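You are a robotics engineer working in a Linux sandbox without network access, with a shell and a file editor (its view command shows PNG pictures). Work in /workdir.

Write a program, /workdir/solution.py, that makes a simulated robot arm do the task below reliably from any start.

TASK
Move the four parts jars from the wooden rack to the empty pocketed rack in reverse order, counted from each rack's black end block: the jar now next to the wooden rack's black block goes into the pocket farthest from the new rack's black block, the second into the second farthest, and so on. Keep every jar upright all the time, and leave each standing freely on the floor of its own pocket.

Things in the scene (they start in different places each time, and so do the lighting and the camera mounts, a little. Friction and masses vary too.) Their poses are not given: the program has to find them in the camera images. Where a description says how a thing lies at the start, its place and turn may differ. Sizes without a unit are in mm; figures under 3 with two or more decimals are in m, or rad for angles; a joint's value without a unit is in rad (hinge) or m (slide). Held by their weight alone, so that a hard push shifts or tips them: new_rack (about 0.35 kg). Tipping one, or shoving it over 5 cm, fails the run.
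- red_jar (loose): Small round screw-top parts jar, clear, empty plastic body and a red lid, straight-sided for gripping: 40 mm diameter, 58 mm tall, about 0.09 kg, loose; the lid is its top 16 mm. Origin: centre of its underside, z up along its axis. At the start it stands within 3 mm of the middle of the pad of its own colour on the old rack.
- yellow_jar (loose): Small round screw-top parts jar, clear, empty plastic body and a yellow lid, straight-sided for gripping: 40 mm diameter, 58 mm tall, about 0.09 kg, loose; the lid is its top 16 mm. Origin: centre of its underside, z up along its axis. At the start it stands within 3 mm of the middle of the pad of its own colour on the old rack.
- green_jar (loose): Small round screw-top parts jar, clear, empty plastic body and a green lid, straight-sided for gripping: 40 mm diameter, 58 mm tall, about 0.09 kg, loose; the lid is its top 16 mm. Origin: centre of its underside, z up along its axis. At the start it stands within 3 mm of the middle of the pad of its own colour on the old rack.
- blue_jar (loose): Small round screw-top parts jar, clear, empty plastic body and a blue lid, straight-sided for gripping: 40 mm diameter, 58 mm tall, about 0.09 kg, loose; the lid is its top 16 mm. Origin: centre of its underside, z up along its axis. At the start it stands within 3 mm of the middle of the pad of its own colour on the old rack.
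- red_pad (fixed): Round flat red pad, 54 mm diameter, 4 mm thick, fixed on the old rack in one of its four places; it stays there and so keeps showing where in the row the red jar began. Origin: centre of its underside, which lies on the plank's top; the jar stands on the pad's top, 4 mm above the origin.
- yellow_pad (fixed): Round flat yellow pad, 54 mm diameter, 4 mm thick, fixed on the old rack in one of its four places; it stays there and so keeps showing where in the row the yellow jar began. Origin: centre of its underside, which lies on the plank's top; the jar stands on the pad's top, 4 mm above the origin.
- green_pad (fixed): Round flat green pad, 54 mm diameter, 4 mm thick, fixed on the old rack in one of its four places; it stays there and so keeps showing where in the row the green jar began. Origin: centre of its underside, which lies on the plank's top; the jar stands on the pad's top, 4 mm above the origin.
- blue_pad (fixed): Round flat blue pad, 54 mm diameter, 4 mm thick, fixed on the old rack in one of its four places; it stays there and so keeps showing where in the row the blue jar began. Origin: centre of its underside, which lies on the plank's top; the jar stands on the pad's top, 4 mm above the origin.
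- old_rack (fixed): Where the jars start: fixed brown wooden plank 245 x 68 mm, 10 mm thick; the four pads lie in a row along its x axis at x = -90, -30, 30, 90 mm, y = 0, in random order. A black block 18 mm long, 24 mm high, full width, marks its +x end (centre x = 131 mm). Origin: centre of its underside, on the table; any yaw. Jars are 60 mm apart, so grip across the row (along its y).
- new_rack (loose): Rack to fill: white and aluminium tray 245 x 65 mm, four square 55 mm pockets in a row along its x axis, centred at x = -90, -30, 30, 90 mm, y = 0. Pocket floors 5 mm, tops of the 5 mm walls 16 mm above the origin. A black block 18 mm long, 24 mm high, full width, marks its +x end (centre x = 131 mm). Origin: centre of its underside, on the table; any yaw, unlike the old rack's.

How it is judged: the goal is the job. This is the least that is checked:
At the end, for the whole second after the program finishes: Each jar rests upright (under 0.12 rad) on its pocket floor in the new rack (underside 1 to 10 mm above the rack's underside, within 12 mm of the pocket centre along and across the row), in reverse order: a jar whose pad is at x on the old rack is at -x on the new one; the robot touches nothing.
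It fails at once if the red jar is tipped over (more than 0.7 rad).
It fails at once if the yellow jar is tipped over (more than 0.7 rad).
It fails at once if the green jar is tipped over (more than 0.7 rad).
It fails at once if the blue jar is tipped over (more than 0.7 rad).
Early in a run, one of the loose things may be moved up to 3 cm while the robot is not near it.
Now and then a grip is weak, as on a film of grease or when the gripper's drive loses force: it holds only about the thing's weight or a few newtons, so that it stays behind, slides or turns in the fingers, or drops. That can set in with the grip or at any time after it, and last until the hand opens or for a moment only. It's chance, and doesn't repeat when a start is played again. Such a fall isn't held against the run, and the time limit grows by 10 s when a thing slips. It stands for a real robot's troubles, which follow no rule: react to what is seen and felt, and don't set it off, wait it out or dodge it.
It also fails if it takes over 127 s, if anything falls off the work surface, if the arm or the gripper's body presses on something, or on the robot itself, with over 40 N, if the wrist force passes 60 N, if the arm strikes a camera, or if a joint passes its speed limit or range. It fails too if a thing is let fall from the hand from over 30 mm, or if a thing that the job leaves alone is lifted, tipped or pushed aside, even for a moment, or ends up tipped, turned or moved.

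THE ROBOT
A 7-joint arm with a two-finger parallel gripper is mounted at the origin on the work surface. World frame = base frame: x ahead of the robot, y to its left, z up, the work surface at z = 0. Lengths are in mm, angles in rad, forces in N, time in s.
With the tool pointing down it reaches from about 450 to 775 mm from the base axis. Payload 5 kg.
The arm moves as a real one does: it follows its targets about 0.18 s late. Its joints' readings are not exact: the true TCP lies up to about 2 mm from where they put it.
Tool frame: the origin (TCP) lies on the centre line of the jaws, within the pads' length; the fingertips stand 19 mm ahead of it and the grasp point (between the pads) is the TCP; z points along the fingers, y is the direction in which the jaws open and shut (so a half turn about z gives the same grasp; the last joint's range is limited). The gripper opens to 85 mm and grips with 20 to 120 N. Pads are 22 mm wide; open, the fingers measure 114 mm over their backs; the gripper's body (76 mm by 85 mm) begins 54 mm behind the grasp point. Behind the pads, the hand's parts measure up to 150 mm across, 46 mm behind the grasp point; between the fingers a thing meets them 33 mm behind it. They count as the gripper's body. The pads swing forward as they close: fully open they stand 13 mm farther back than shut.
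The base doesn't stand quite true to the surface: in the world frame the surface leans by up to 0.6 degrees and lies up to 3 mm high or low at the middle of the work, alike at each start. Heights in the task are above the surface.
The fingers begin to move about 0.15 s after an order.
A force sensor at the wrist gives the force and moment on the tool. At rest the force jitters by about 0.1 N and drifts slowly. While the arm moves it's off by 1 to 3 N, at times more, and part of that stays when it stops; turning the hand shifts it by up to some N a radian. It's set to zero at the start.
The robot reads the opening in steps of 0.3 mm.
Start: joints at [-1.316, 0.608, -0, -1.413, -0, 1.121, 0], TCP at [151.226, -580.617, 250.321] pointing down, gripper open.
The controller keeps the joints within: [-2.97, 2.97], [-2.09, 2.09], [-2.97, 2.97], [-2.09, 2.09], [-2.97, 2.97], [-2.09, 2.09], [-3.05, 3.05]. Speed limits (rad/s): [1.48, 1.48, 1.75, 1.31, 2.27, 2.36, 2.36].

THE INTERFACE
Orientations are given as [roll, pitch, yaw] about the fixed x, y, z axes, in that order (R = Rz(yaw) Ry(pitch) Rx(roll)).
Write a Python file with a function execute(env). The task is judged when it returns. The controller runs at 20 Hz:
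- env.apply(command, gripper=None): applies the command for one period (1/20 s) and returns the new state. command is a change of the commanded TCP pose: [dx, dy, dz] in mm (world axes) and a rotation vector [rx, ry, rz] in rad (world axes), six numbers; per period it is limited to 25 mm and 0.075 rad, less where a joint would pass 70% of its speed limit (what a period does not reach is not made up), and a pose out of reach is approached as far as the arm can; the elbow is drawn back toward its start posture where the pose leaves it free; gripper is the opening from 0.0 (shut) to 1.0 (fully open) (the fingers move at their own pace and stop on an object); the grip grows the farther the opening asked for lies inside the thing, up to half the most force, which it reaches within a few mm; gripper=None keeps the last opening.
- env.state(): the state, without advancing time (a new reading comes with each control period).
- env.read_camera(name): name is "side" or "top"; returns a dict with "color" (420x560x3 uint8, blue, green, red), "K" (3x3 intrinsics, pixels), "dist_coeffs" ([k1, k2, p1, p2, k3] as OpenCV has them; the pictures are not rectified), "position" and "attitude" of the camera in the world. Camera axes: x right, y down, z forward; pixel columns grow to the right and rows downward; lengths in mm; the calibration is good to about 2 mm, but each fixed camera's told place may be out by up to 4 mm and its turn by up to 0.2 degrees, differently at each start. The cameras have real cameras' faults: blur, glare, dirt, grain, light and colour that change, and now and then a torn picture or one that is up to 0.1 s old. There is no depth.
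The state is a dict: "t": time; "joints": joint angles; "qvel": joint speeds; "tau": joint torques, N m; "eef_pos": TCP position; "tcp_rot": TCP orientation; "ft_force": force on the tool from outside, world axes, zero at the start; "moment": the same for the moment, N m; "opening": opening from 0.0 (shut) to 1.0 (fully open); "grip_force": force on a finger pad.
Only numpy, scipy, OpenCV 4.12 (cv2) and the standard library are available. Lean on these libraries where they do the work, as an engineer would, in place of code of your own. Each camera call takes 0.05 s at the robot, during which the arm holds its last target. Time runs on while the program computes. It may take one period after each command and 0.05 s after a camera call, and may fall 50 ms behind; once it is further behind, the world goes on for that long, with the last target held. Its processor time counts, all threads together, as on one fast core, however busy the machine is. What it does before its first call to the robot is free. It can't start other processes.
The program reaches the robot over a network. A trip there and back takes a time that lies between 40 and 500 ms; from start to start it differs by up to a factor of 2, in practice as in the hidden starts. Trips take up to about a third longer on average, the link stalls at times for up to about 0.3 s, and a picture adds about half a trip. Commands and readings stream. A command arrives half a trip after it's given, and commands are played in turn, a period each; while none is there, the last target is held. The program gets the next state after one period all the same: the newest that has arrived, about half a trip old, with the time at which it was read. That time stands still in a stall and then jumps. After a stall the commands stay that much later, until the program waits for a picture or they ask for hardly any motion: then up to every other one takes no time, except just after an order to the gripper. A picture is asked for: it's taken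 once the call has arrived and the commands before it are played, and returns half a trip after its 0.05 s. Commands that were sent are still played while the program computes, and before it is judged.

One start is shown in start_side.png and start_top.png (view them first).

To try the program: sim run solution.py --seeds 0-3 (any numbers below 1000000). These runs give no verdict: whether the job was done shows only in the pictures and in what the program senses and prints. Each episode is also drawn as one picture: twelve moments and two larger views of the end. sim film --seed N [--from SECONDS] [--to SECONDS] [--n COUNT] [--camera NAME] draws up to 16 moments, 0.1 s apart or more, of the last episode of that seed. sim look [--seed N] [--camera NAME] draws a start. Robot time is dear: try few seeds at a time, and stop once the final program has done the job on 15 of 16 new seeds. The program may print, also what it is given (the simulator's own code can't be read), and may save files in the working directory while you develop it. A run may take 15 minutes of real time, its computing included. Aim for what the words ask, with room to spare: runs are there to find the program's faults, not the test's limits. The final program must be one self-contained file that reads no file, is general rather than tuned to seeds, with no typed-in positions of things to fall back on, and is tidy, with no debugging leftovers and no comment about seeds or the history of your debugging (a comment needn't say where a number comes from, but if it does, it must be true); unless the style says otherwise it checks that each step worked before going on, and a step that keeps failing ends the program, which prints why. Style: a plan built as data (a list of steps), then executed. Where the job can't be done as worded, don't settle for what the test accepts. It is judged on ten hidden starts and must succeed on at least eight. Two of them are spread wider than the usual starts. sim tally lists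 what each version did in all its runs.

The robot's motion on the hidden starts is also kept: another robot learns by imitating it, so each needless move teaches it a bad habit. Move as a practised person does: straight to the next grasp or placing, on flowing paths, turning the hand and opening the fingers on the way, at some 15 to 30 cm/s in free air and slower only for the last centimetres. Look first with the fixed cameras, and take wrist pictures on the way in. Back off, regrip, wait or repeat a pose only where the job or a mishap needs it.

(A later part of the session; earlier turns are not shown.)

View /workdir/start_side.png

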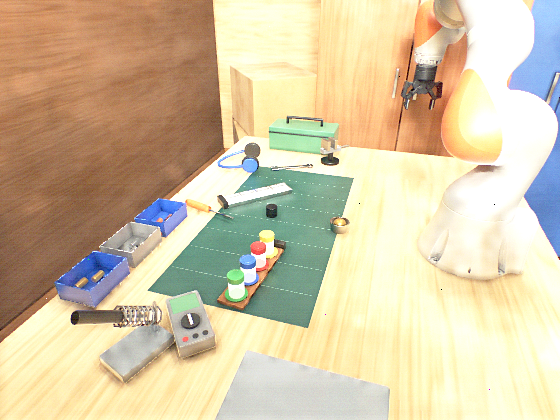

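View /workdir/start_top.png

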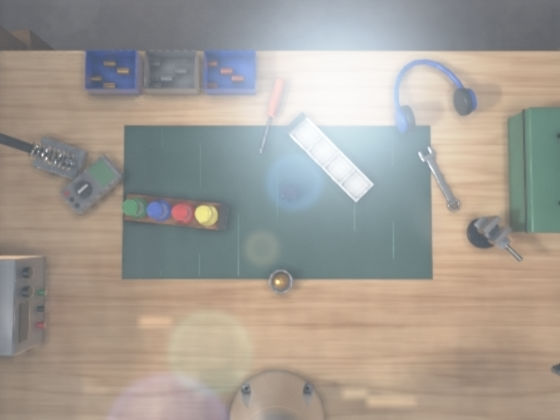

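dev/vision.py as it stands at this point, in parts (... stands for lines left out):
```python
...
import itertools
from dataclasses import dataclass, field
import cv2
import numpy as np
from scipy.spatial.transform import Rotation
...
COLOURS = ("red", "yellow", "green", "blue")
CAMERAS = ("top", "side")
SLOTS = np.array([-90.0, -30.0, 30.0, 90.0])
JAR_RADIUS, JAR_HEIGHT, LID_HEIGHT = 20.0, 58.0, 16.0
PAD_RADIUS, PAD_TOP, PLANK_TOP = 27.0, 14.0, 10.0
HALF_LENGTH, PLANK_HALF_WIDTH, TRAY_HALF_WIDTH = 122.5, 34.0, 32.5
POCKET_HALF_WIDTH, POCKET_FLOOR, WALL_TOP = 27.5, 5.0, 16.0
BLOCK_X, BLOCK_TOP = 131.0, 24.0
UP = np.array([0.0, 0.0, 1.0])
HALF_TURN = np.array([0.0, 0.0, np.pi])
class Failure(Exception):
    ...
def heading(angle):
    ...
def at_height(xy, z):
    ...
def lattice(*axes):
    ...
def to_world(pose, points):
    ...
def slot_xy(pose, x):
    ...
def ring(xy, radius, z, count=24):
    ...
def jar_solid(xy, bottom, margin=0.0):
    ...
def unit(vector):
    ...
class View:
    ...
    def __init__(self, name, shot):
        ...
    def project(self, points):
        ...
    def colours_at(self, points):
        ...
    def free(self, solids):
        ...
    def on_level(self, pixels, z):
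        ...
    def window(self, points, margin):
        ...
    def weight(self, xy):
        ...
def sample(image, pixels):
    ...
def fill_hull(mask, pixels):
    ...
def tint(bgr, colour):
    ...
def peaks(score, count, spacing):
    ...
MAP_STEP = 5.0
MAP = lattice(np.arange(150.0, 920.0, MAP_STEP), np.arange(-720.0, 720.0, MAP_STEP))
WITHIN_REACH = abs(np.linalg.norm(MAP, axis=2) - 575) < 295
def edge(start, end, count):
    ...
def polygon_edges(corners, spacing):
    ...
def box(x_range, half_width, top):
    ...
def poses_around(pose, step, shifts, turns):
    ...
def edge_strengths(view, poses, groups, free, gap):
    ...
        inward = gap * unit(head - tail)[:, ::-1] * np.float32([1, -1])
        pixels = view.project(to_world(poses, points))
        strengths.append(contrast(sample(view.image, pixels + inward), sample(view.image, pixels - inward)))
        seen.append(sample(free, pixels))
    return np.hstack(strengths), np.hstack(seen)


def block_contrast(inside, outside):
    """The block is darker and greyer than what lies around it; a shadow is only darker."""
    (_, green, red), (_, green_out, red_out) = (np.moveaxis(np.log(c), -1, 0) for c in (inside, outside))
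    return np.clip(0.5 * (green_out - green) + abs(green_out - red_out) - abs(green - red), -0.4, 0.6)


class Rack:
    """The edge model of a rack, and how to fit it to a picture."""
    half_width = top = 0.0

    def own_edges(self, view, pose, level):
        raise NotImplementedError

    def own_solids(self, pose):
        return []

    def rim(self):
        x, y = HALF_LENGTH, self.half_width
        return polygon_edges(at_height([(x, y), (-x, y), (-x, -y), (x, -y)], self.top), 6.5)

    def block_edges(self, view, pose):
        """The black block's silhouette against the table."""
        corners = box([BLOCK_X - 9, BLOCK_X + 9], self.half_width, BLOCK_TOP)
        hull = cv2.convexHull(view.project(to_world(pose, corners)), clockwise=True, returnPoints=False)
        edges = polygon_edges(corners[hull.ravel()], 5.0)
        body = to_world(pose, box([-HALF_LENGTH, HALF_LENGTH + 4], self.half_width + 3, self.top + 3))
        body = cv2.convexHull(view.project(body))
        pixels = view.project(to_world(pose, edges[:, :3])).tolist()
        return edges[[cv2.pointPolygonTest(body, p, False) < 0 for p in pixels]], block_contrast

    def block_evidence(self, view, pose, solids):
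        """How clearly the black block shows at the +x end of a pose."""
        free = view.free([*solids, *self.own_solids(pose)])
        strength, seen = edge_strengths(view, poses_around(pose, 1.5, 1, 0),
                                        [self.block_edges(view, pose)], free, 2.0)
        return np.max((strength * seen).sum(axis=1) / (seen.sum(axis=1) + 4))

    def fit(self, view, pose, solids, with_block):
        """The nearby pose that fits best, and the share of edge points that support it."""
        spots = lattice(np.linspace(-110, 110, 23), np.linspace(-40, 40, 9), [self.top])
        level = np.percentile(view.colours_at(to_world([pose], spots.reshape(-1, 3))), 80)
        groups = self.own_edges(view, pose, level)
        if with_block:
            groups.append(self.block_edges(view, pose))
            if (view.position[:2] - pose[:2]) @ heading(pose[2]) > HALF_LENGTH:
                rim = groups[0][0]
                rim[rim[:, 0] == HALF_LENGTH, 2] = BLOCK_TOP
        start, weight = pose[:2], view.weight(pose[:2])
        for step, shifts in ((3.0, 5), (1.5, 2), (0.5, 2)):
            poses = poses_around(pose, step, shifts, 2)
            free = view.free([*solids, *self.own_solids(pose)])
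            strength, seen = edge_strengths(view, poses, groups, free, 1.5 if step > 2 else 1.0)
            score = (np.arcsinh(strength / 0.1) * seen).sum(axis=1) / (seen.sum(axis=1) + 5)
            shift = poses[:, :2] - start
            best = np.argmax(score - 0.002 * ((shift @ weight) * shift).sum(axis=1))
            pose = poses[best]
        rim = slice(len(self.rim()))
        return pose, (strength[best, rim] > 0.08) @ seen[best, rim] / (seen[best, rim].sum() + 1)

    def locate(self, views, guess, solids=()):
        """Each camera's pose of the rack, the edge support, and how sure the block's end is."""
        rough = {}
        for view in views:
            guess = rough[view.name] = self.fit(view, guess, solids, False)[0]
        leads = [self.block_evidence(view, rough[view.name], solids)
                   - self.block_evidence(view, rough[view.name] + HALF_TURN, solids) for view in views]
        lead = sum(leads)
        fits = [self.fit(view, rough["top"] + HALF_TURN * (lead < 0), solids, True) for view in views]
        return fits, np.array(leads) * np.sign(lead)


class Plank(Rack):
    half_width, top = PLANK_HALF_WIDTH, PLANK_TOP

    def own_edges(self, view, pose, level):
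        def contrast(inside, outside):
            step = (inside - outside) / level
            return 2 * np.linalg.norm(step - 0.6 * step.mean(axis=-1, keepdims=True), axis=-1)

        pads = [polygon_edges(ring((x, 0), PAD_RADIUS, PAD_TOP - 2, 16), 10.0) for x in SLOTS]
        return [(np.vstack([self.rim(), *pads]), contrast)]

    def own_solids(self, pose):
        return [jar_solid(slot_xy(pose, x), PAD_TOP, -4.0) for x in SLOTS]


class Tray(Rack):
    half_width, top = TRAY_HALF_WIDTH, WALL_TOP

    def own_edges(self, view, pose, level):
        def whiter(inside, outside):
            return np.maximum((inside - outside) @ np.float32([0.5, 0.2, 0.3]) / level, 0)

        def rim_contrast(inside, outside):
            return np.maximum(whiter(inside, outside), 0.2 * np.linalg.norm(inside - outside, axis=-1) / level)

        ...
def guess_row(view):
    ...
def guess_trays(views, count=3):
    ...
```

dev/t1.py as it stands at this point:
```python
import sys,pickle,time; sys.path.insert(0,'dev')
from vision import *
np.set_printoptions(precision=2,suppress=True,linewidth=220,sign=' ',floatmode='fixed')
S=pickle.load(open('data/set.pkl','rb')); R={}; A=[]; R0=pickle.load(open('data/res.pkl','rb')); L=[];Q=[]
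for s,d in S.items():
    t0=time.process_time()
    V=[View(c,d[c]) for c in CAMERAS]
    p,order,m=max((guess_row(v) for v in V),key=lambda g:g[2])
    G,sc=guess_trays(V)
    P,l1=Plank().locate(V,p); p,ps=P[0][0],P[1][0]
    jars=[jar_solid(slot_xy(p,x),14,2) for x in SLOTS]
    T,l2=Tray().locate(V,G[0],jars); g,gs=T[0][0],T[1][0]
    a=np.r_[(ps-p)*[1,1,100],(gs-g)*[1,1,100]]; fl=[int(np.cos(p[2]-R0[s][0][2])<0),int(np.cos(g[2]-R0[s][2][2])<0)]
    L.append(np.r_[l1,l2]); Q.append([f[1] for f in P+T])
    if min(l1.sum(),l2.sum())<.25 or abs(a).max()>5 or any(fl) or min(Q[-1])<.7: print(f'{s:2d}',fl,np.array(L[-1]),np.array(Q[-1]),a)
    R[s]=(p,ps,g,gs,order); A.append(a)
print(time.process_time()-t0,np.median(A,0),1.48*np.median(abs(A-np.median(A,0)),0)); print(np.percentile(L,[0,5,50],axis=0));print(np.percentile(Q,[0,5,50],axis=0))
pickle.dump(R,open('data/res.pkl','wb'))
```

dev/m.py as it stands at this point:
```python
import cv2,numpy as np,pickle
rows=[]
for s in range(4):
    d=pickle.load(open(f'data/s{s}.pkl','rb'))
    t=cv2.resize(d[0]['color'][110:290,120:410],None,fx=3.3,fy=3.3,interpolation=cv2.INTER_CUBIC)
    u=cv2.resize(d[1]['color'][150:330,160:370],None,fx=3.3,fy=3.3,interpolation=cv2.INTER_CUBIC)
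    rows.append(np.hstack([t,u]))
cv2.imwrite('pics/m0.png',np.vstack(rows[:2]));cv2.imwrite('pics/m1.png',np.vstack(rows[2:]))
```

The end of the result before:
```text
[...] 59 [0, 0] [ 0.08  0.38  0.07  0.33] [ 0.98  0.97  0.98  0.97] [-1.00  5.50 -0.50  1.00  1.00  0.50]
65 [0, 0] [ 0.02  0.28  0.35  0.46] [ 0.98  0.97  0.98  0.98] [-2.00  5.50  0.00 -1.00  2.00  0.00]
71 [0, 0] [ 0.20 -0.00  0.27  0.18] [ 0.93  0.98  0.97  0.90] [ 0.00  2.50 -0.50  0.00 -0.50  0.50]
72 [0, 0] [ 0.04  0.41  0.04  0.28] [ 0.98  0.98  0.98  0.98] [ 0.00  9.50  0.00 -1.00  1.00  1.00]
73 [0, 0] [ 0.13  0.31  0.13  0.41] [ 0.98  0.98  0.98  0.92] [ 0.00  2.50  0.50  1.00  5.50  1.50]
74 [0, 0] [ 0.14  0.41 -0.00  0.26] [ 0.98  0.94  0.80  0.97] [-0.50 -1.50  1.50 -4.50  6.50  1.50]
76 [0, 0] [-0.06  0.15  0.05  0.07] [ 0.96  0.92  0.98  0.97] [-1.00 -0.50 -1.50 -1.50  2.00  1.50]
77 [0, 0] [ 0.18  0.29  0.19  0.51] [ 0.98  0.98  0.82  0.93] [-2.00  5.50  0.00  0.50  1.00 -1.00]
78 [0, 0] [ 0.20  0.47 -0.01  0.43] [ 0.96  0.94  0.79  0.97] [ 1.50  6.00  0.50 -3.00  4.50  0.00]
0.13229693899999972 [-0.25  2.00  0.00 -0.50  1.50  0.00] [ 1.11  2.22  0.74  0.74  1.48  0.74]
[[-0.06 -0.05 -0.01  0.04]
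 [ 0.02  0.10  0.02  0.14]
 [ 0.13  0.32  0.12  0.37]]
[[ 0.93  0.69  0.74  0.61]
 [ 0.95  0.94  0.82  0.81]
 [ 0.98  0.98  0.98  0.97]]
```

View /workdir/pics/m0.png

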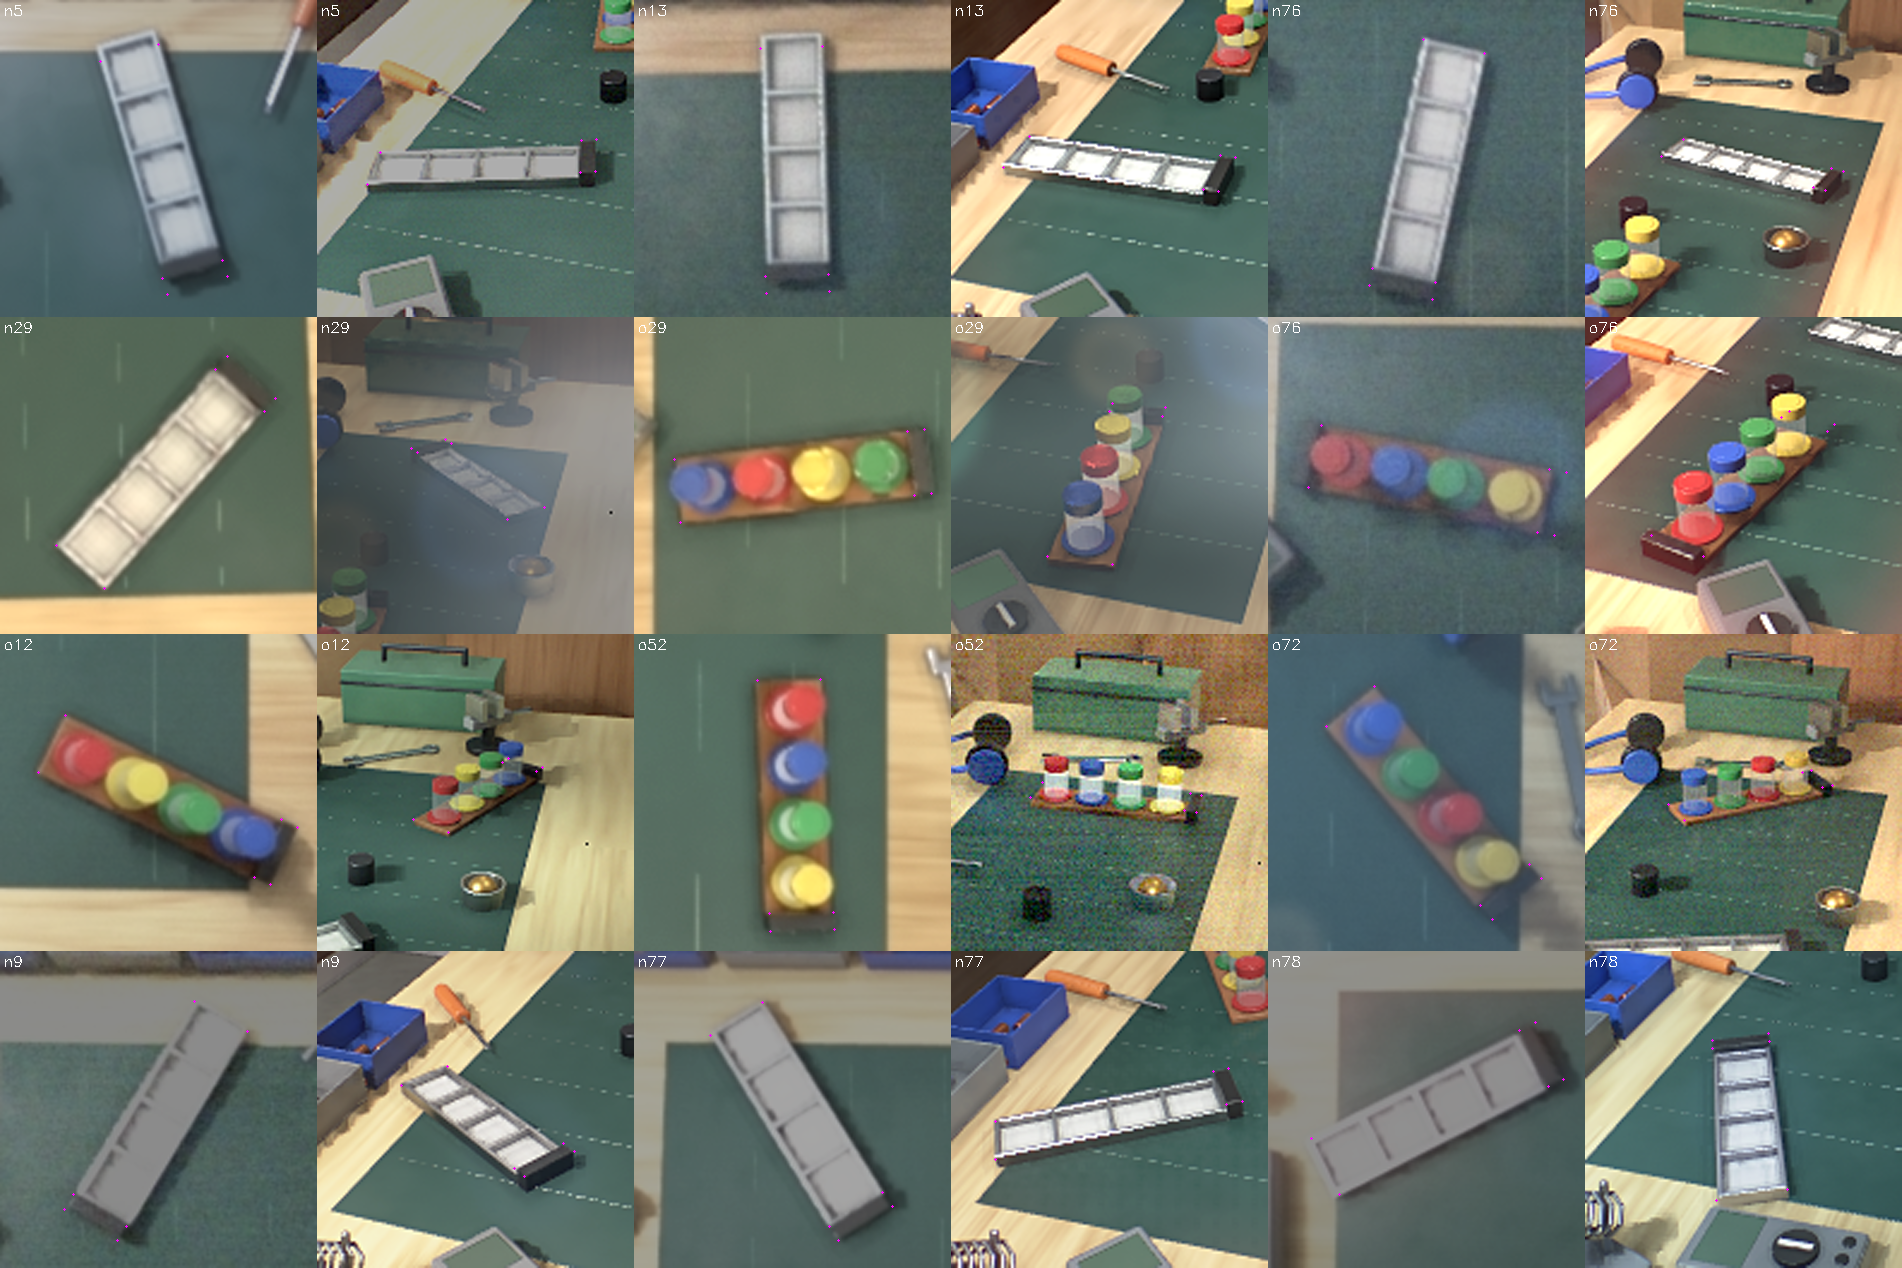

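```bash
cd /workdir; python3 - <<'E'
s=open('dev/vision.py').read()
s=s.replace("np.clip(0.5 * (green_out - green) + abs(green_out - red_out) - abs(green - red), -0.4, 0.6)","np.clip(0.5 * (green_out - green) + (green_out - red_out) - (green - red), -0.4, 0.6)").replace("darker and greyer than","darker and less green than")
s=s.replace("start, weight = pose[:2], view.weight(pose[:2])","start, weight = pose[:2], view.weight(pose[:2]) * (1.0 if with_block else 0.15)")
s=s.replace("score - 0.002 *","score - 0.001 *")
s=s.replace('''        rough = {}
''','''        rough = {}
        guess = self.fit(views[0], guess, solids, False)[0]
''')
open('dev/vision.py','w').write(s)
E
OMP_NUM_THREADS=1 python3 dev/t1.py
cat > dev/show2.py <<'E'
import sys,pickle; sys.path.insert(0,'dev')
from vision import *
S=pickle.load(open('data/set.pkl','rb')); R=pickle.load(open('data/res.pkl','rb')); T=[]
L=lattice(np.arange(-160,160,1.4),np.arange(-50,50,1.4),[16.])[:,:,0].transpose(1,0,2)
for s in S:
    v=View('top',S[s]['top'])
    for k in (0,2):
        im=v.colours_at(to_world(R[s][k],L.reshape(-1,3)).reshape(L.shape)); im=np.clip(im*110/np.percentile(im,30),0,255).astype(np.uint8)
        for x in (-122.5,122.5): im[:10,int((x+160)/1.4)]=(255,0,255)
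        cv2.putText(im,str(s),(0,66),0,.4,(255,255,255)); T.append(im)
cv2.imwrite('pics/m0.png',np.vstack([np.hstack(T[i:i+8]) for i in range(0,len(T),8)]))
E
python3 dev/show2.py
```

View /workdir/pics/m0.png

```text
 5 [0, 0] [ 0.13 -0.03  0.17  0.41] [ 0.98  0.98  0.85  0.77] [-1.50  7.50 -0.50 14.00  5.50 -0.50]
 7 [0, 0] [ 0.14  0.20  0.06  0.15] [ 0.98  0.97  0.98  0.97] [ 0.50 -0.50  0.50  0.00  2.50  0.00]
12 [0, 0] [ 0.21  0.18  0.08  0.43] [ 0.96  0.97  0.98  0.97] [-0.50 10.00  0.00 -1.00  2.00 -0.50]
15 [0, 0] [ 0.09  0.28  0.20  0.20] [ 0.98  0.98  0.97  0.61] [-1.00  2.50  2.00 -0.50  1.50  0.00]
20 [0, 0] [ 0.15  0.24  0.18  0.39] [ 0.96  0.77  0.98  0.74] [  4.00  19.00  10.00   6.00   9.00   4.50]
26 [0, 0] [ 0.01  0.39  0.08  0.10] [ 0.98  0.97  0.98  0.89] [-1.00  1.50 -0.50  0.00  0.50  0.50]
27 [0, 0] [ 0.15  0.07  0.15  0.29] [ 0.98  0.98  0.98  0.97] [ 1.00  2.50  1.00 -2.00  3.00  0.00]
28 [0, 0] [ 0.06  0.35  0.09  0.15] [ 0.98  0.98  0.98  0.97] [-1.50  1.50  2.50 -1.00  3.50 -0.50]
29 [0, 0] [ 0.11  0.02  0.12  0.08] [ 0.98  0.97  0.98  0.95] [-0.50  0.50 -0.50 -0.50  3.00 -0.50]
33 [0, 0] [ 0.31  0.10  0.20  0.30] [ 0.98  0.97  0.98  0.98] [-2.00  5.50  0.00 -1.00  0.00  0.50]
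37 [0, 0] [ 0.17  0.20  0.11  0.45] [ 0.98  0.94  0.98  0.98] [ 1.00  6.00  1.00  0.00  4.00  1.50]
43 [0, 0] [ 0.10  0.52  0.18  0.06] [ 0.98  0.95  0.95  0.89] [ 2.00  0.00  0.50 -0.50  3.50  1.00]
52 [0, 0] [ 0.13  0.40  0.06  0.46] [ 0.98  0.96  0.98  0.97] [ 3.00 -6.50 -2.50  1.00  2.50  2.50]
53 [0, 0] [ 0.07  0.43  0.09  0.43] [ 0.98  0.95  0.98  0.98] [ 4.00  9.00  4.50  1.50  2.00  0.50]
55 [0, 0] [ 0.16  0.12  0.13  0.43] [ 0.98  0.97  0.98  0.97] [-0.50  8.00 -0.50  0.00  1.00 -0.50]
59 [0, 0] [ 0.08  0.37  0.07  0.34] [ 0.98  0.97  0.98  0.97] [-1.00  5.50 -0.50  1.00  1.00  0.50]
63 [0, 0] [ 0.18  0.51  0.13  0.41] [ 0.98  0.98  0.93  0.95] [ 0.00  5.50  0.50  0.00  2.00  0.00]
72 [0, 0] [ 0.04  0.28  0.03  0.36] [ 0.98  0.98  0.98  0.98] [-0.50  9.50  0.00 -1.00  1.00  1.00]
73 [0, 0] [ 0.13  0.36  0.12  0.47] [ 0.98  0.98  0.98  0.92] [ 0.00  3.00  0.50  1.00  6.00  1.50]
74 [0, 0] [ 0.14  0.42 -0.04  0.47] [ 0.98  0.94  0.80  0.97] [-1.00 -1.50  2.00 -4.50  5.50  1.00]
76 [1, 0] [ 0.08  0.47  0.05  0.42] [ 0.95  0.95  0.98  0.97] [-1.50  0.50 -0.50 -0.50  1.50  1.00]
77 [0, 0] [ 0.18  0.18  0.19  0.51] [ 0.98  0.98  0.82  0.93] [-2.50  6.00  0.00  0.50  1.00 -1.00]
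0.1442662850000005 [ 0.00  2.00  0.00 -0.50  1.50  0.00] [ 1.11  2.22  0.74  0.74  1.48  0.74]
[[ 0.01 -0.03 -0.04 -0.02]
 [ 0.05  0.12  0.03  0.15]
 [ 0.14  0.33  0.13  0.41]]
[[ 0.93  0.77  0.74  0.61]
 [ 0.95  0.94  0.85  0.79]
 [ 0.98  0.98  0.98  0.97]]
```

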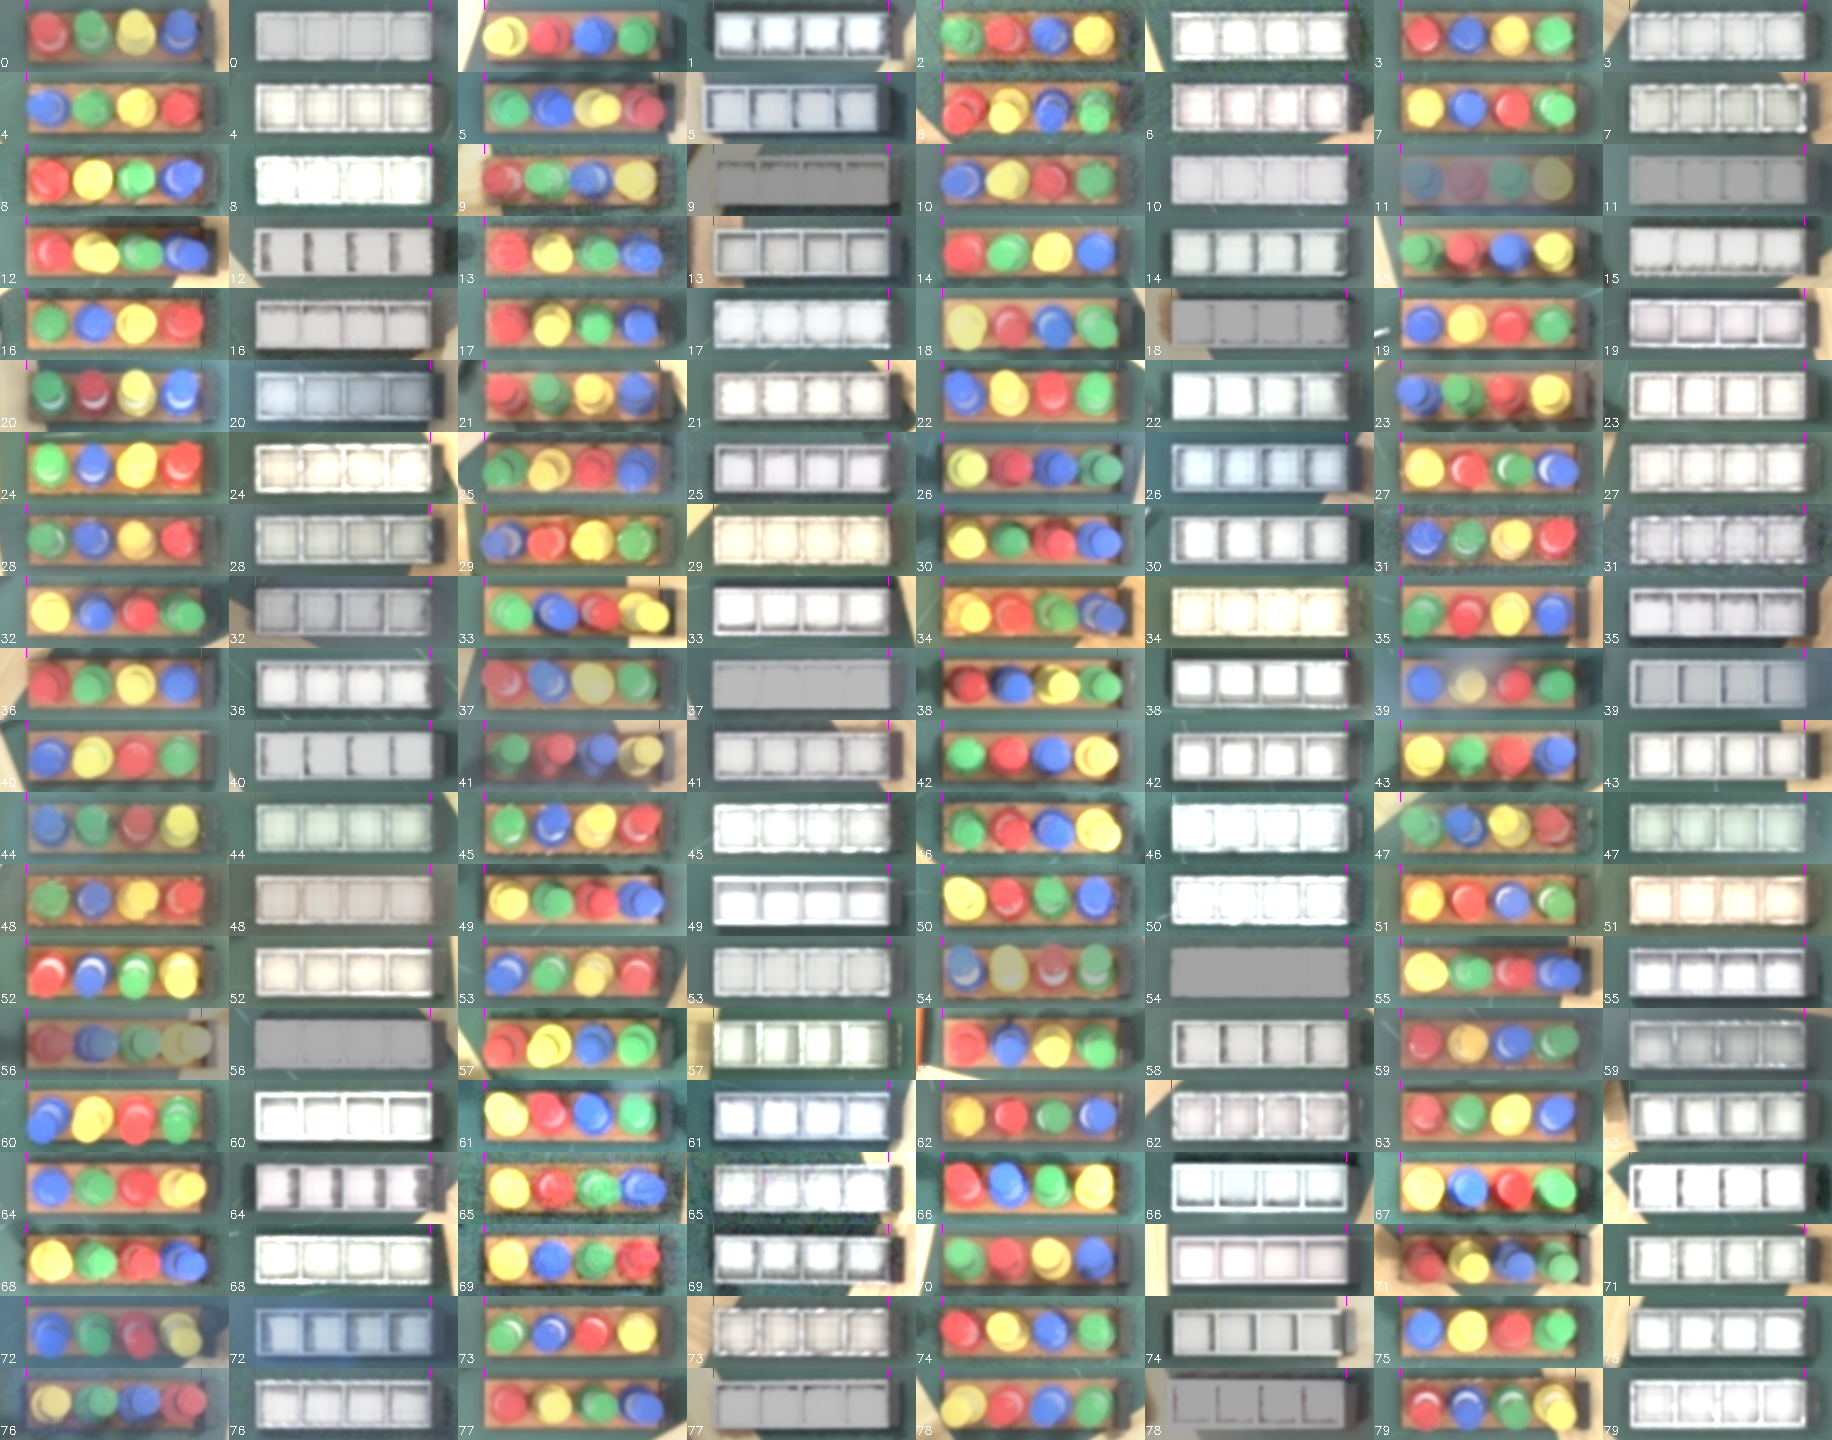

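```bash
cd /workdir; python3 - <<'E'
s=open('dev/vision.py').read()
s=s.replace("return np.maximum(whiter(inside, outside), 0.2 * np.linalg.norm(inside - outside, axis=-1) / level)","return np.maximum(whiter(inside, outside), colour_step(inside, outside, 0.2) / level)")
s=s.replace('''            step = (inside - outside) / level
            return 2 * np.linalg.norm(step - 0.6 * step.mean(axis=-1, keepdims=True), axis=-1)
''','''            return 2 * colour_step(inside, outside, 0.4) / level
''')
s=s.replace('''def block_contrast(''','''def colour_step(inside, outside, grey_weight):
    """The size of a change of colour, with a mere change of brightness counting less."""
    step = inside - outside
    return np.linalg.norm(step - (1 - grey_weight) * step.mean(axis=-1, keepdims=True), axis=-1)


def block_contrast(''')
a=s.index("        rim = slice(len(self.rim()))"); b=s.index("class Plank")
s=s[:a]+'''        strength, seen = (a[best, :len(self.rim())] for a in (strength, seen))
        return Fit(pose, score[best], (strength > 0.08) @ seen / (seen.sum() + 1))

    def locate(self, views, guess, solids=()):
        """The rack's pose as each camera gives it, with +x toward the black block."""
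        for _ in range(2):
            guess = self.fit(views[0], guess, solids, False).pose
        rough = [guess, self.fit(views[1], guess, solids, False).pose]
        lead = sum(self.block_evidence(view, pose, solids) - self.block_evidence(view, pose + HALF_TURN, solids)
                   for view, pose in zip(views, rough))

        def merit(fits):
            gap = fits[0].pose[:2] - fits[1].pose[:2]
            return sum(fit.score for fit in fits) - 0.001 * gap @ views[1].weight(guess[:2]) @ gap

        fits = max(([self.fit(view, pose + HALF_TURN * (lead < 0), solids, True) for view in views]
                    for pose in rough), key=merit)
        if fits[0].support < 0.6 or fits[0].support + fits[1].support < 1.4:
            raise Failure(f"cannot find the {self.name}")
        if abs(lead) < 0.04:
            raise Failure(f"cannot tell at which end the {self.name} has its black block")
        return {view.name: fit.pose for view, fit in zip(views, fits)}


'''+s[b:]
s=s.replace('''class Rack:''','''@dataclass
class Fit:
    pose: np.ndarray
    score: float
    support: float  # share of the rim that lies on a clear edge


class Rack:''').replace("    half_width = top = 0.0\n",'    name, half_width, top = "", 0.0, 0.0\n').replace("    half_width, top = PLANK",'    name, half_width, top = "wooden rack", PLANK').replace("    half_width, top = TRAY",'    name, half_width, top = "new rack", TRAY')
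s=s.replace('"""The nearby pose that fits best, and the share of edge points that support it."""','"""Search for the nearby pose that fits best, coarse to fine."""')
s+='''

# ------------------------------------------------------------ finding the jars

def lid_solid(xy, bottom):
    top = bottom + JAR_HEIGHT
    return np.vstack([ring(xy, JAR_RADIUS, z) for z in (top - LID_HEIGHT, top)])


def coverage(pixels, shape):
    """How much of each pixel of an array the convex hull of some points covers."""
    zoom = 4
    fine = np.zeros((shape[0] * zoom, shape[1] * zoom), np.uint8)
    fill_hull(fine, (pixels + 0.5) * zoom - 0.5)
    return cv2.resize(fine.astype(np.float32), shape[::-1], interpolation=cv2.INTER_AREA)


def lid_evidence(view, colour, full_tint, places, bottom, solids):
    """For a jar standing at each of a grid of places: how much of its lid shows the lid's
    colour less how much does not, and how much of it is in sight, as shares of the lid."""
    middle = places.mean(axis=(0, 1))
    level = bottom + JAR_HEIGHT - LID_HEIGHT / 2
    centres = at_height(places, level)
    corner, window = view.window(centres.reshape(-1, 3), 16)
    shade, free = tint(view.image[window], colour), view.free(solids)[window]
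    ground = np.clip(np.median(shade), 0, 0.4 * full_tint)
    votes = np.clip(((shade - ground) / (full_tint - ground) - 0.45) * 4, -1, 1) * free
    outline = view.project(lid_solid(middle, bottom)) - view.project(at_height(middle, level))
    kernel = coverage(outline + 15, (31, 31))
    sums = cv2.filter2D(np.dstack([votes, free]).astype(np.float32), -1, kernel / kernel.sum())
    return np.moveaxis(sample(sums, view.project(centres) - corner), -1, 0)
'''
open('dev/vision.py','w').write(s)
E
cat > dev/t1.py <<'E'
import sys,pickle,time; sys.path.insert(0,'dev')
from vision import *
np.set_printoptions(precision=2,suppress=True,linewidth=220,sign=' ',floatmode='fixed')
S=pickle.load(open('data/set.pkl','rb')); R={}; A=[]; R0=pickle.load(open('data/res.pkl','rb')); J=[]
for s,d in S.items():
    t0=time.process_time()
    V=[View(c,d[c]) for c in CAMERAS]
    p0,order,m=max((guess_row(v) for v in V),key=lambda g:g[2])
    G,sc=guess_trays(V)
    P=Plank().locate(V,p0); p,ps=P.values()
    if np.cos(p[2]-p0[2])<0: order=order[::-1]
    jars=[jar_solid(slot_xy(p,x),14,2) for x in SLOTS]
    g,gs=Tray().locate(V,G[0],jars).values()
    a=np.r_[(ps-p)*[1,1,100],(gs-g)*[1,1,100]]; fl=[int(np.cos(p[2]-R0[s][0][2])<0),int(np.cos(g[2]-R0[s][2][2])<0)]
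    if abs(a[3:]).max()>4 or any(fl): print(f'{s:2d}',fl,a)
    R[s]=(p,ps,g,gs,order); A.append(a)
    for x,c in zip(SLOTS,order):
      row=[]
      for v in V:
        xy=slot_xy(P[v.name],x); ft=np.median(tint(v.colours_at(ring(xy,9,70)[None]),c)); D=lattice(*[np.arange(-36,37.)]*2)
        near=[lid_solid(slot_xy(P[v.name],k),14) for k in SLOTS if np.linalg.norm(slot_xy(P[v.name],k)-v.position[:2])<np.linalg.norm(xy-v.position[:2])]
        e,f=lid_evidence(v,c,ft,xy+D,14,[ring(xy,25,14)]+near); i=np.unravel_index(np.argmax(e-1e-4*np.linalg.norm(D,axis=2)),e.shape)
        row+=[ft,*D[i],e[i],f[i]]
      J.append(row)
      if np.hypot(*row[6:8])>9 or row[8]<.45: print('   lid',s,c,np.array(row))
print(time.process_time()-t0,np.median(A,0),1.48*np.median(abs(A-np.median(A,0)),0)); print(np.percentile(J,[0,5,25,50,75,95,100],axis=0))
pickle.dump(R,open('data/res.pkl','wb'))
E
OMP_NUM_THREADS=1 python3 dev/t1.py
```

```text
   lid 4 green [ 0.42 -3.00 -3.00 -0.00  0.00  0.57  8.00 -8.00  0.78  1.00]
   lid 4 red [ 0.79 -8.00 -8.00  0.00  0.01  0.94  3.00 -7.00  0.43  1.00]
   lid 5 green [ 0.33  0.00  5.00  0.00  0.00  0.46  1.00 -9.00  0.61  1.00]
   lid 5 red [ 0.58  2.00  1.00  0.23  0.28  0.87  2.00  4.00  0.42  0.58]
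 8 [0, 0] [ 0.50 -1.50 -0.50  0.00  5.00  0.00]
   lid 9 red [ 0.65 -2.00  2.00  0.13  0.19  0.89 -2.00  7.00  0.26  0.47]
   lid 9 green [  0.38   0.00   2.00   0.10   0.12   0.50   0.00  10.00   0.35   0.45]
   lid 9 blue [ 0.40  0.00  1.00  0.05  0.07  0.53  0.00  8.00  0.45  0.57]
   lid 10 blue [ 0.48  1.00  1.00  0.10  0.16  0.46  3.00 -6.00  0.37  1.00]
   lid 12 yellow [ 0.61  1.00 -6.00  0.23  0.31  0.75  1.00 -9.00  0.79  0.94]
   lid 12 green [ 0.42 -3.00  3.00  0.11  0.15  0.52 -1.00 -9.00  0.58  0.95]
   lid 13 blue [ 0.49  2.00 -2.00  0.19  0.26  0.59  3.00 10.00  0.41  0.49]
   lid 18 yellow [  0.40   2.00  -6.00   0.18   0.23   0.57   5.00 -10.00   0.79   1.00]
20 [0, 0] [  1.00  31.00   3.00   5.50   9.00   4.50]
   lid 20 green [ 0.32  1.00 -3.00  0.19  0.25  0.53  4.00 -1.00  0.35  1.00]
   lid 20 red [ 0.63 -1.00 -3.00  0.18  0.23  0.86  1.00 -3.00  0.32  1.00]
   lid 27 blue [ 0.52  1.00 -1.00  0.12  0.18  0.55 -3.00 -1.00  0.38  0.61]
   lid 29 blue [ 0.36  1.00  1.00  0.17  0.26  0.37  3.00  0.00  0.36  1.00]
   lid 29 yellow [ 0.65  9.00  2.00  0.17  0.25  0.42  2.00  0.00  0.37  0.94]
   lid 29 green [ 0.42 -1.00 -3.00 -0.00  0.00  0.23  4.00  0.00  0.37  0.91]
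   lid 33 green [ 0.46  1.00  1.00  0.03  0.09  0.34  3.00 -9.00  0.53  1.00]
   lid 33 red [ 0.86  2.00  4.00  0.13  0.18  0.62  0.00  1.00  0.40  0.66]
   lid 35 green [  0.39   1.00  -3.00   0.19   0.26   0.44   3.00 -10.00   0.62   1.00]
   lid 37 red [ 0.51  3.00 -3.00  0.25  0.31  0.95  6.00  8.00  0.43  0.70]
   lid 50 red [ 0.87  2.00 -2.00  0.02  0.06  0.87  0.00 -4.00  0.33  1.00]
   lid 52 red [ 0.84 -1.00  1.00  0.09  0.16  0.84 -2.00 10.00  0.52  1.00]
   lid 53 blue [ 0.49 -1.00 -3.00  0.16  0.22  0.38 -5.00 -1.00  0.43  0.96]
   lid 55 yellow [  0.60  -2.00  -4.00   0.10   0.15   0.73   2.00 -11.00   0.73   1.00]
   lid 55 green [ 0.40 -2.00  2.00  0.03  0.06  0.53  0.00 -2.00  0.45  0.76]
   lid 55 red [ 0.76 -1.00  3.00  0.07  0.11  0.92  2.00 -4.00  0.41  0.72]
   lid 55 blue [ 0.52 -1.00 -2.00  0.27  0.34  0.54  2.00  0.00  0.43  0.66]
   lid 62 green [ 0.36  0.00  4.00 -0.00  0.00  0.57 -1.00 11.00  0.52  0.57]
   lid 63 red [ 0.61  3.00 -3.00  0.03  0.07  0.75  5.00 -7.00  0.38  1.00]
   lid 63 green [  0.40   0.00   2.00   0.00   0.00   0.60   2.00 -10.00   0.76   1.00]
73 [0, 0] [ 0.00  3.00  0.50  0.50  6.00  0.50]
   lid 73 green [  0.42  -2.00   1.00   0.01   0.04   0.54   0.00 -12.00   0.79   1.00]
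   lid 73 blue [ 0.54 -3.00  0.00  0.00  0.01  0.55  2.00 -9.00  0.59  1.00]
74 [0, 0] [-1.00 -1.50  2.00 -4.00  5.00  1.00]
   lid 77 blue [  0.52   4.00  -4.00   0.23   0.30   0.63  18.00 -36.00   0.89   1.00]
78 [0, 0] [ 2.00  5.50  0.00 -3.00  5.00  0.00]
   lid 78 red [ 0.81 -5.00  2.00  0.12  0.15  0.95 -6.00  6.00  0.44  0.62]
79 [0, 0] [-4.50  6.00 -2.00 -2.50  4.50 -1.50]
   lid 79 blue [ 0.50  2.00 -1.00  0.10  0.18  0.56  0.00  3.00  0.38  1.00]
   lid 79 green [ 0.35 -1.00  0.00  0.11  0.16  0.45 -4.00  4.00  0.27  1.00]
0.20880758999999927 [ 0.00  2.00  0.00 -0.50  1.50  0.25] [ 1.48  2.22  0.74  0.74  1.48  0.37]
[[  0.06 -18.00 -21.00  -0.00  -0.00   0.22  -6.00 -36.00   0.26   0.45]
 [  0.30  -6.00  -6.00  -0.00   0.00   0.39  -3.00  -7.00   0.42   0.62]
 [  0.42  -2.00  -2.00   0.00   0.03   0.52  -1.00  -4.00   0.55   0.92]
 [  0.52   0.00   0.00   0.06   0.11   0.59   1.00  -2.00   0.66   1.00]
 [  0.65   2.00   2.00   0.14   0.21   0.75   2.00   0.00   0.75   1.00]
 [  0.87   6.00   5.00   0.24   0.31   1.04   5.00   4.05   0.83   1.00]
 [  1.15  11.00  16.00   0.44   0.52   1.33  18.00  11.00   0.90   1.00]]
```

```bash
cd /workdir; cat > dev/motion.py <<'E'


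# -------------------------------------------------------------------- the arm
# A hand pose is (x, y, z, yaw, lean): the hand points down, leant about its closing axis.

PERIOD = 0.05
SHOULDER_HEIGHT, UPPER_ARM, FOREARM, HAND_LENGTH = 360.0, 420.0, 400.0, 280.0
WRIST_NEAR, WRIST_FAR = 432.0, 770.0  # comfortable distances from shoulder to wrist
FULL_OPENING = 85.0
CRUISE, CREEP, ACCELERATION = 280.0, 25.0, 900.0
TURN_RATE, ELBOW_RATE = 1.15, 0.7


def hand_rotation(pose):
    return Rotation.from_euler("xyz", [np.pi, pose[4], pose[3]])


def wrist_reach(poses):
    """Distance and bearing of the wrist from the shoulder."""
    yaw, lean = poses[..., 3], poses[..., 4]
    xy = poses[..., :2] + HAND_LENGTH * np.sin(lean)[..., None] * heading(yaw)
    z = poses[..., 2] + HAND_LENGTH * np.cos(lean) - SHOULDER_HEIGHT
    return np.hypot(np.linalg.norm(xy, axis=-1), z), np.arctan2(xy[..., 1], xy[..., 0])


def smoothstep(u):
    u = np.clip(u, 0, 1)
    return u * u * (3 - 2 * u)


def arch(start, end, height):
    """Poses that go up, across at a height and down again, with rounded corners."""
    span = np.linalg.norm(end[:2] - start[:2]) + 1e-6
    height = max(height, start[2], end[2])
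    t = np.linspace(0, 1, 40)

    def corner(z):
        rise = height - z
        bend = min(rise, max(45.0, rise - 45.0))
        width = min(1.6 * bend / span, 0.5)
        return (np.r_[0 * t, width * t ** 2],
                np.r_[z + (rise - bend) * t, height - bend * (1 - t) ** 2])

    (out, up), (back, down) = corner(start[2]), corner(end[2])
    progress = np.r_[out, np.linspace(out[-1], 1 - back[-1], 80), 1 - back[::-1]]
    poses = start + progress[:, None] * (end - start)
    poses[:, 2] = np.r_[up, np.full(80, height), down[::-1]]
    swerve = 4 * (progress * (1 - progress))[:, None] * unit(start[:2] + end[:2])
    while wrist_reach(poses)[0].min() < min(WRIST_NEAR, *wrist_reach(poses[progress % 1 == 0])[0]) - 3:
        poses[:, :2] += 5 * swerve
    return poses


def line(start, end):
    """Poses straight down or up, with any sideways correction made in the first half."""
    t = np.linspace(0, 1, 60)
    poses = start + smoothstep(2 * t)[:, None] * (end - start)
    poses[:, 2] = start[2] + t * (end[2] - start[2])
    return poses


def schedule(poses, limit, first_speed, last_speed):
    """One pose per period along a path, as fast as the limits on hand and joints allow."""
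    reach, bearing = wrist_reach(poses)
    elbow = np.arccos(np.clip((reach ** 2 - UPPER_ARM ** 2 - FOREARM ** 2) / (2 * UPPER_ARM * FOREARM), -1, 1))
    angles = np.c_[poses[:, 3:] / TURN_RATE, (poses[:, 3] - bearing) / (1.2 * TURN_RATE), elbow / ELBOW_RATE]
    points = poses * [1, 1, 1, 60, 60]
    keep = np.r_[True, np.linalg.norm(np.diff(points, axis=0), axis=1) > 1e-4]
    if keep.sum() < 3:
        return poses[-1:]
    speed = np.broadcast_to(limit, len(poses))[keep].astype(float)
    poses, steps = poses[keep], np.diff(points[keep], axis=0)
    length = np.linalg.norm(steps, axis=1)
    bend = np.linalg.norm(np.diff(unit(steps), axis=0), axis=1) / (length[1:] + length[:-1]) * 2
    speed[1:] = np.minimum(speed[1:], length / (abs(np.diff(angles[keep], axis=0)).max(axis=1) + 1e-9))
    speed[1:-1] = np.minimum(speed[1:-1], np.sqrt(ACCELERATION / (bend + 1e-9)))
    speed[0], speed[-1] = first_speed, min(speed[-1], last_speed)
    gain = 2 * ACCELERATION * np.r_[0, np.cumsum(length)]
    speed = np.sqrt((speed ** 2 + abs(gain[:, None] - gain)).min(axis=1))
    times = np.r_[0, np.cumsum(2 * length / (speed[1:] + speed[:-1]))]
    ticks = np.linspace(0, times[-1], int(np.ceil(times[-1] / PERIOD)) + 1)[1:]
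    return np.stack([np.interp(ticks, times, column) for column in poses.T], axis=1)


class Arm:
    """Streams hand poses to the robot and keeps its newest state."""

    def __init__(self, env):
        self.env = env
        self.state = env.state()
        self.pose = np.r_[self.state["eef_pos"], self.state["tcp_rot"][2], self.state["tcp_rot"][1]]
        self.rotation = Rotation.from_euler("xyz", self.state["tcp_rot"])
        self.speed = 0.0
        self.jaws = FULL_OPENING

    @property
    def opening(self):
        return self.state["opening"] * FULL_OPENING

    def command(self, pose):
        rotation = hand_rotation(pose)
        change = np.r_[pose[:3] - self.pose[:3], (rotation * self.rotation.inv()).as_rotvec()]
        self.state = self.env.apply(change, gripper=self.jaws / FULL_OPENING)
        self.pose, self.rotation = pose.copy(), rotation

    def follow(self, path, limit=CRUISE, last_speed=0.0, stop=lambda: False):
        """Move along a path; returns whether stop() cut it short."""
        ticks, self.speed = schedule(path, limit, self.speed, last_speed), 0.0
        for pose in ticks:
            self.command(pose)
            if stop():
                return True
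        self.speed = last_speed
        return False

    def hold(self, seconds, until=lambda: False):
        """Stay in place; returns whether until() came true in time."""
        for _ in range(round(seconds / PERIOD)):
            self.command(self.pose)
            if until():
                return True
        return False
E
cat > dev/rec.py <<'E'
import pickle, numpy as np, traceback, time
class Rec:
    def __init__(s,env): s.env=env; s.log=[]; s.pics=[]; s.cmd=np.array(env.state()['eef_pos'])
    def state(s): return s.env.state()
    def apply(s,c,gripper=None):
        st=s.env.apply(c,gripper=gripper); s.cmd=s.cmd+c[:3]; s.log.append(dict(st,cmd=s.cmd,g=gripper)); return st
    def read_camera(s,n):
        d=s.env.read_camera(n); s.pics.append(dict(d,name=n,state=s.env.state(),i=len(s.log))); return d
def run(env,fn):
    r=Rec(env)
    try: fn(r)
    except Exception: traceback.print_exc(); print(traceback.format_exc())
    finally:
        k=int(abs(r.pics[0]['position'][0]*1e4))%100000; print('REC',k)
        pickle.dump((r.log,r.pics),open(f'/workdir/data/r_{k}.pkl','wb'))
E
cat > dev/exp1_main.py <<'E'

def main(env):
    arm=Arm(env)
    V=[View(c,env.read_camera(c)) for c in CAMERAS]
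    p0,order,m=max((guess_row(v) for v in V),key=lambda g:g[2])
    p=Plank().locate(V,p0)['top']; g=Tray().locate(V,guess_trays(V)[0][0])['top']; print(p,g)
    near=lambda a,b:a+np.pi*np.round((b-a)/np.pi)
    for x,jaw,creep in zip(SLOTS,(38.5,37,35,37),(10,15,25,35)):
        y=near(p[2],arm.pose[3]); A=np.r_[slot_xy(p,x),52,y,0]; B=np.r_[slot_xy(g,-x),43,near(g[2],y),0]; Z=np.array([0,0,1,0,0.])
        arm.jaws=68
        arm.follow(arch(arm.pose,A+45*Z,135),last_speed=100); env.read_camera('side')
        arm.follow(line(arm.pose,A),150); arm.jaws=jaw; arm.hold(1.2); env.read_camera('top'); env.read_camera('side')
        arm.follow(arch(arm.pose,B+45*Z,135),last_speed=100); env.read_camera('side')
        arm.follow(line(arm.pose,B+18*Z),150,last_speed=creep); f0=arm.state['ft_force'][2]
        hit=arm.follow(line(arm.pose,B-9*Z),creep,stop=lambda:arm.state['ft_force'][2]-f0>4)
        q=arm.pose.copy(); q[2]=arm.state['eef_pos'][2]; print(hit,q,arm.pose[2]); arm.command(q); arm.hold(.6)
        arm.jaws=58; arm.hold(.8); env.read_camera('top'); env.read_camera('side')
    arm.follow(line(arm.pose,arm.pose+90*Z)); arm.hold(.4); env.read_camera('top'); env.read_camera('side')
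def execute(env): run(env,main)
E
cat dev/vision.py dev/motion.py dev/rec.py dev/exp1_main.py > dev/exp1.py; time sim run dev/exp1.py --seeds 0; python3 -c "import matplotlib"
```

```text
seed 0: stopped at 19.77 s: the force at the wrist passed 60 N (19.77 s, 0.2 s of it while the program computed)
  peaks (forces smoothed over 0.04 s; joint_speed as a share of its limit): {'wrist_N': 63.47, 'joint_speed': 0.54}
  printed:
    [487.         296.25        -3.04363605] [ 476.         -152.5           1.43989663]
    True [487.7473573  -63.26996248  60.44788333   1.43989663   0.        ] 57.505392912172574
    REC 19482
seed 0 drawn, picture: /workdir/pics/film_5_0.png
1 run

real	0m21.712s
user	0m0.015s
sys	0m0.018s
Traceback (most recent call last):
  File "<string>", line 1, in <module>
    import matplotlib
ModuleNotFoundError: No module named 'matplotlib'
```

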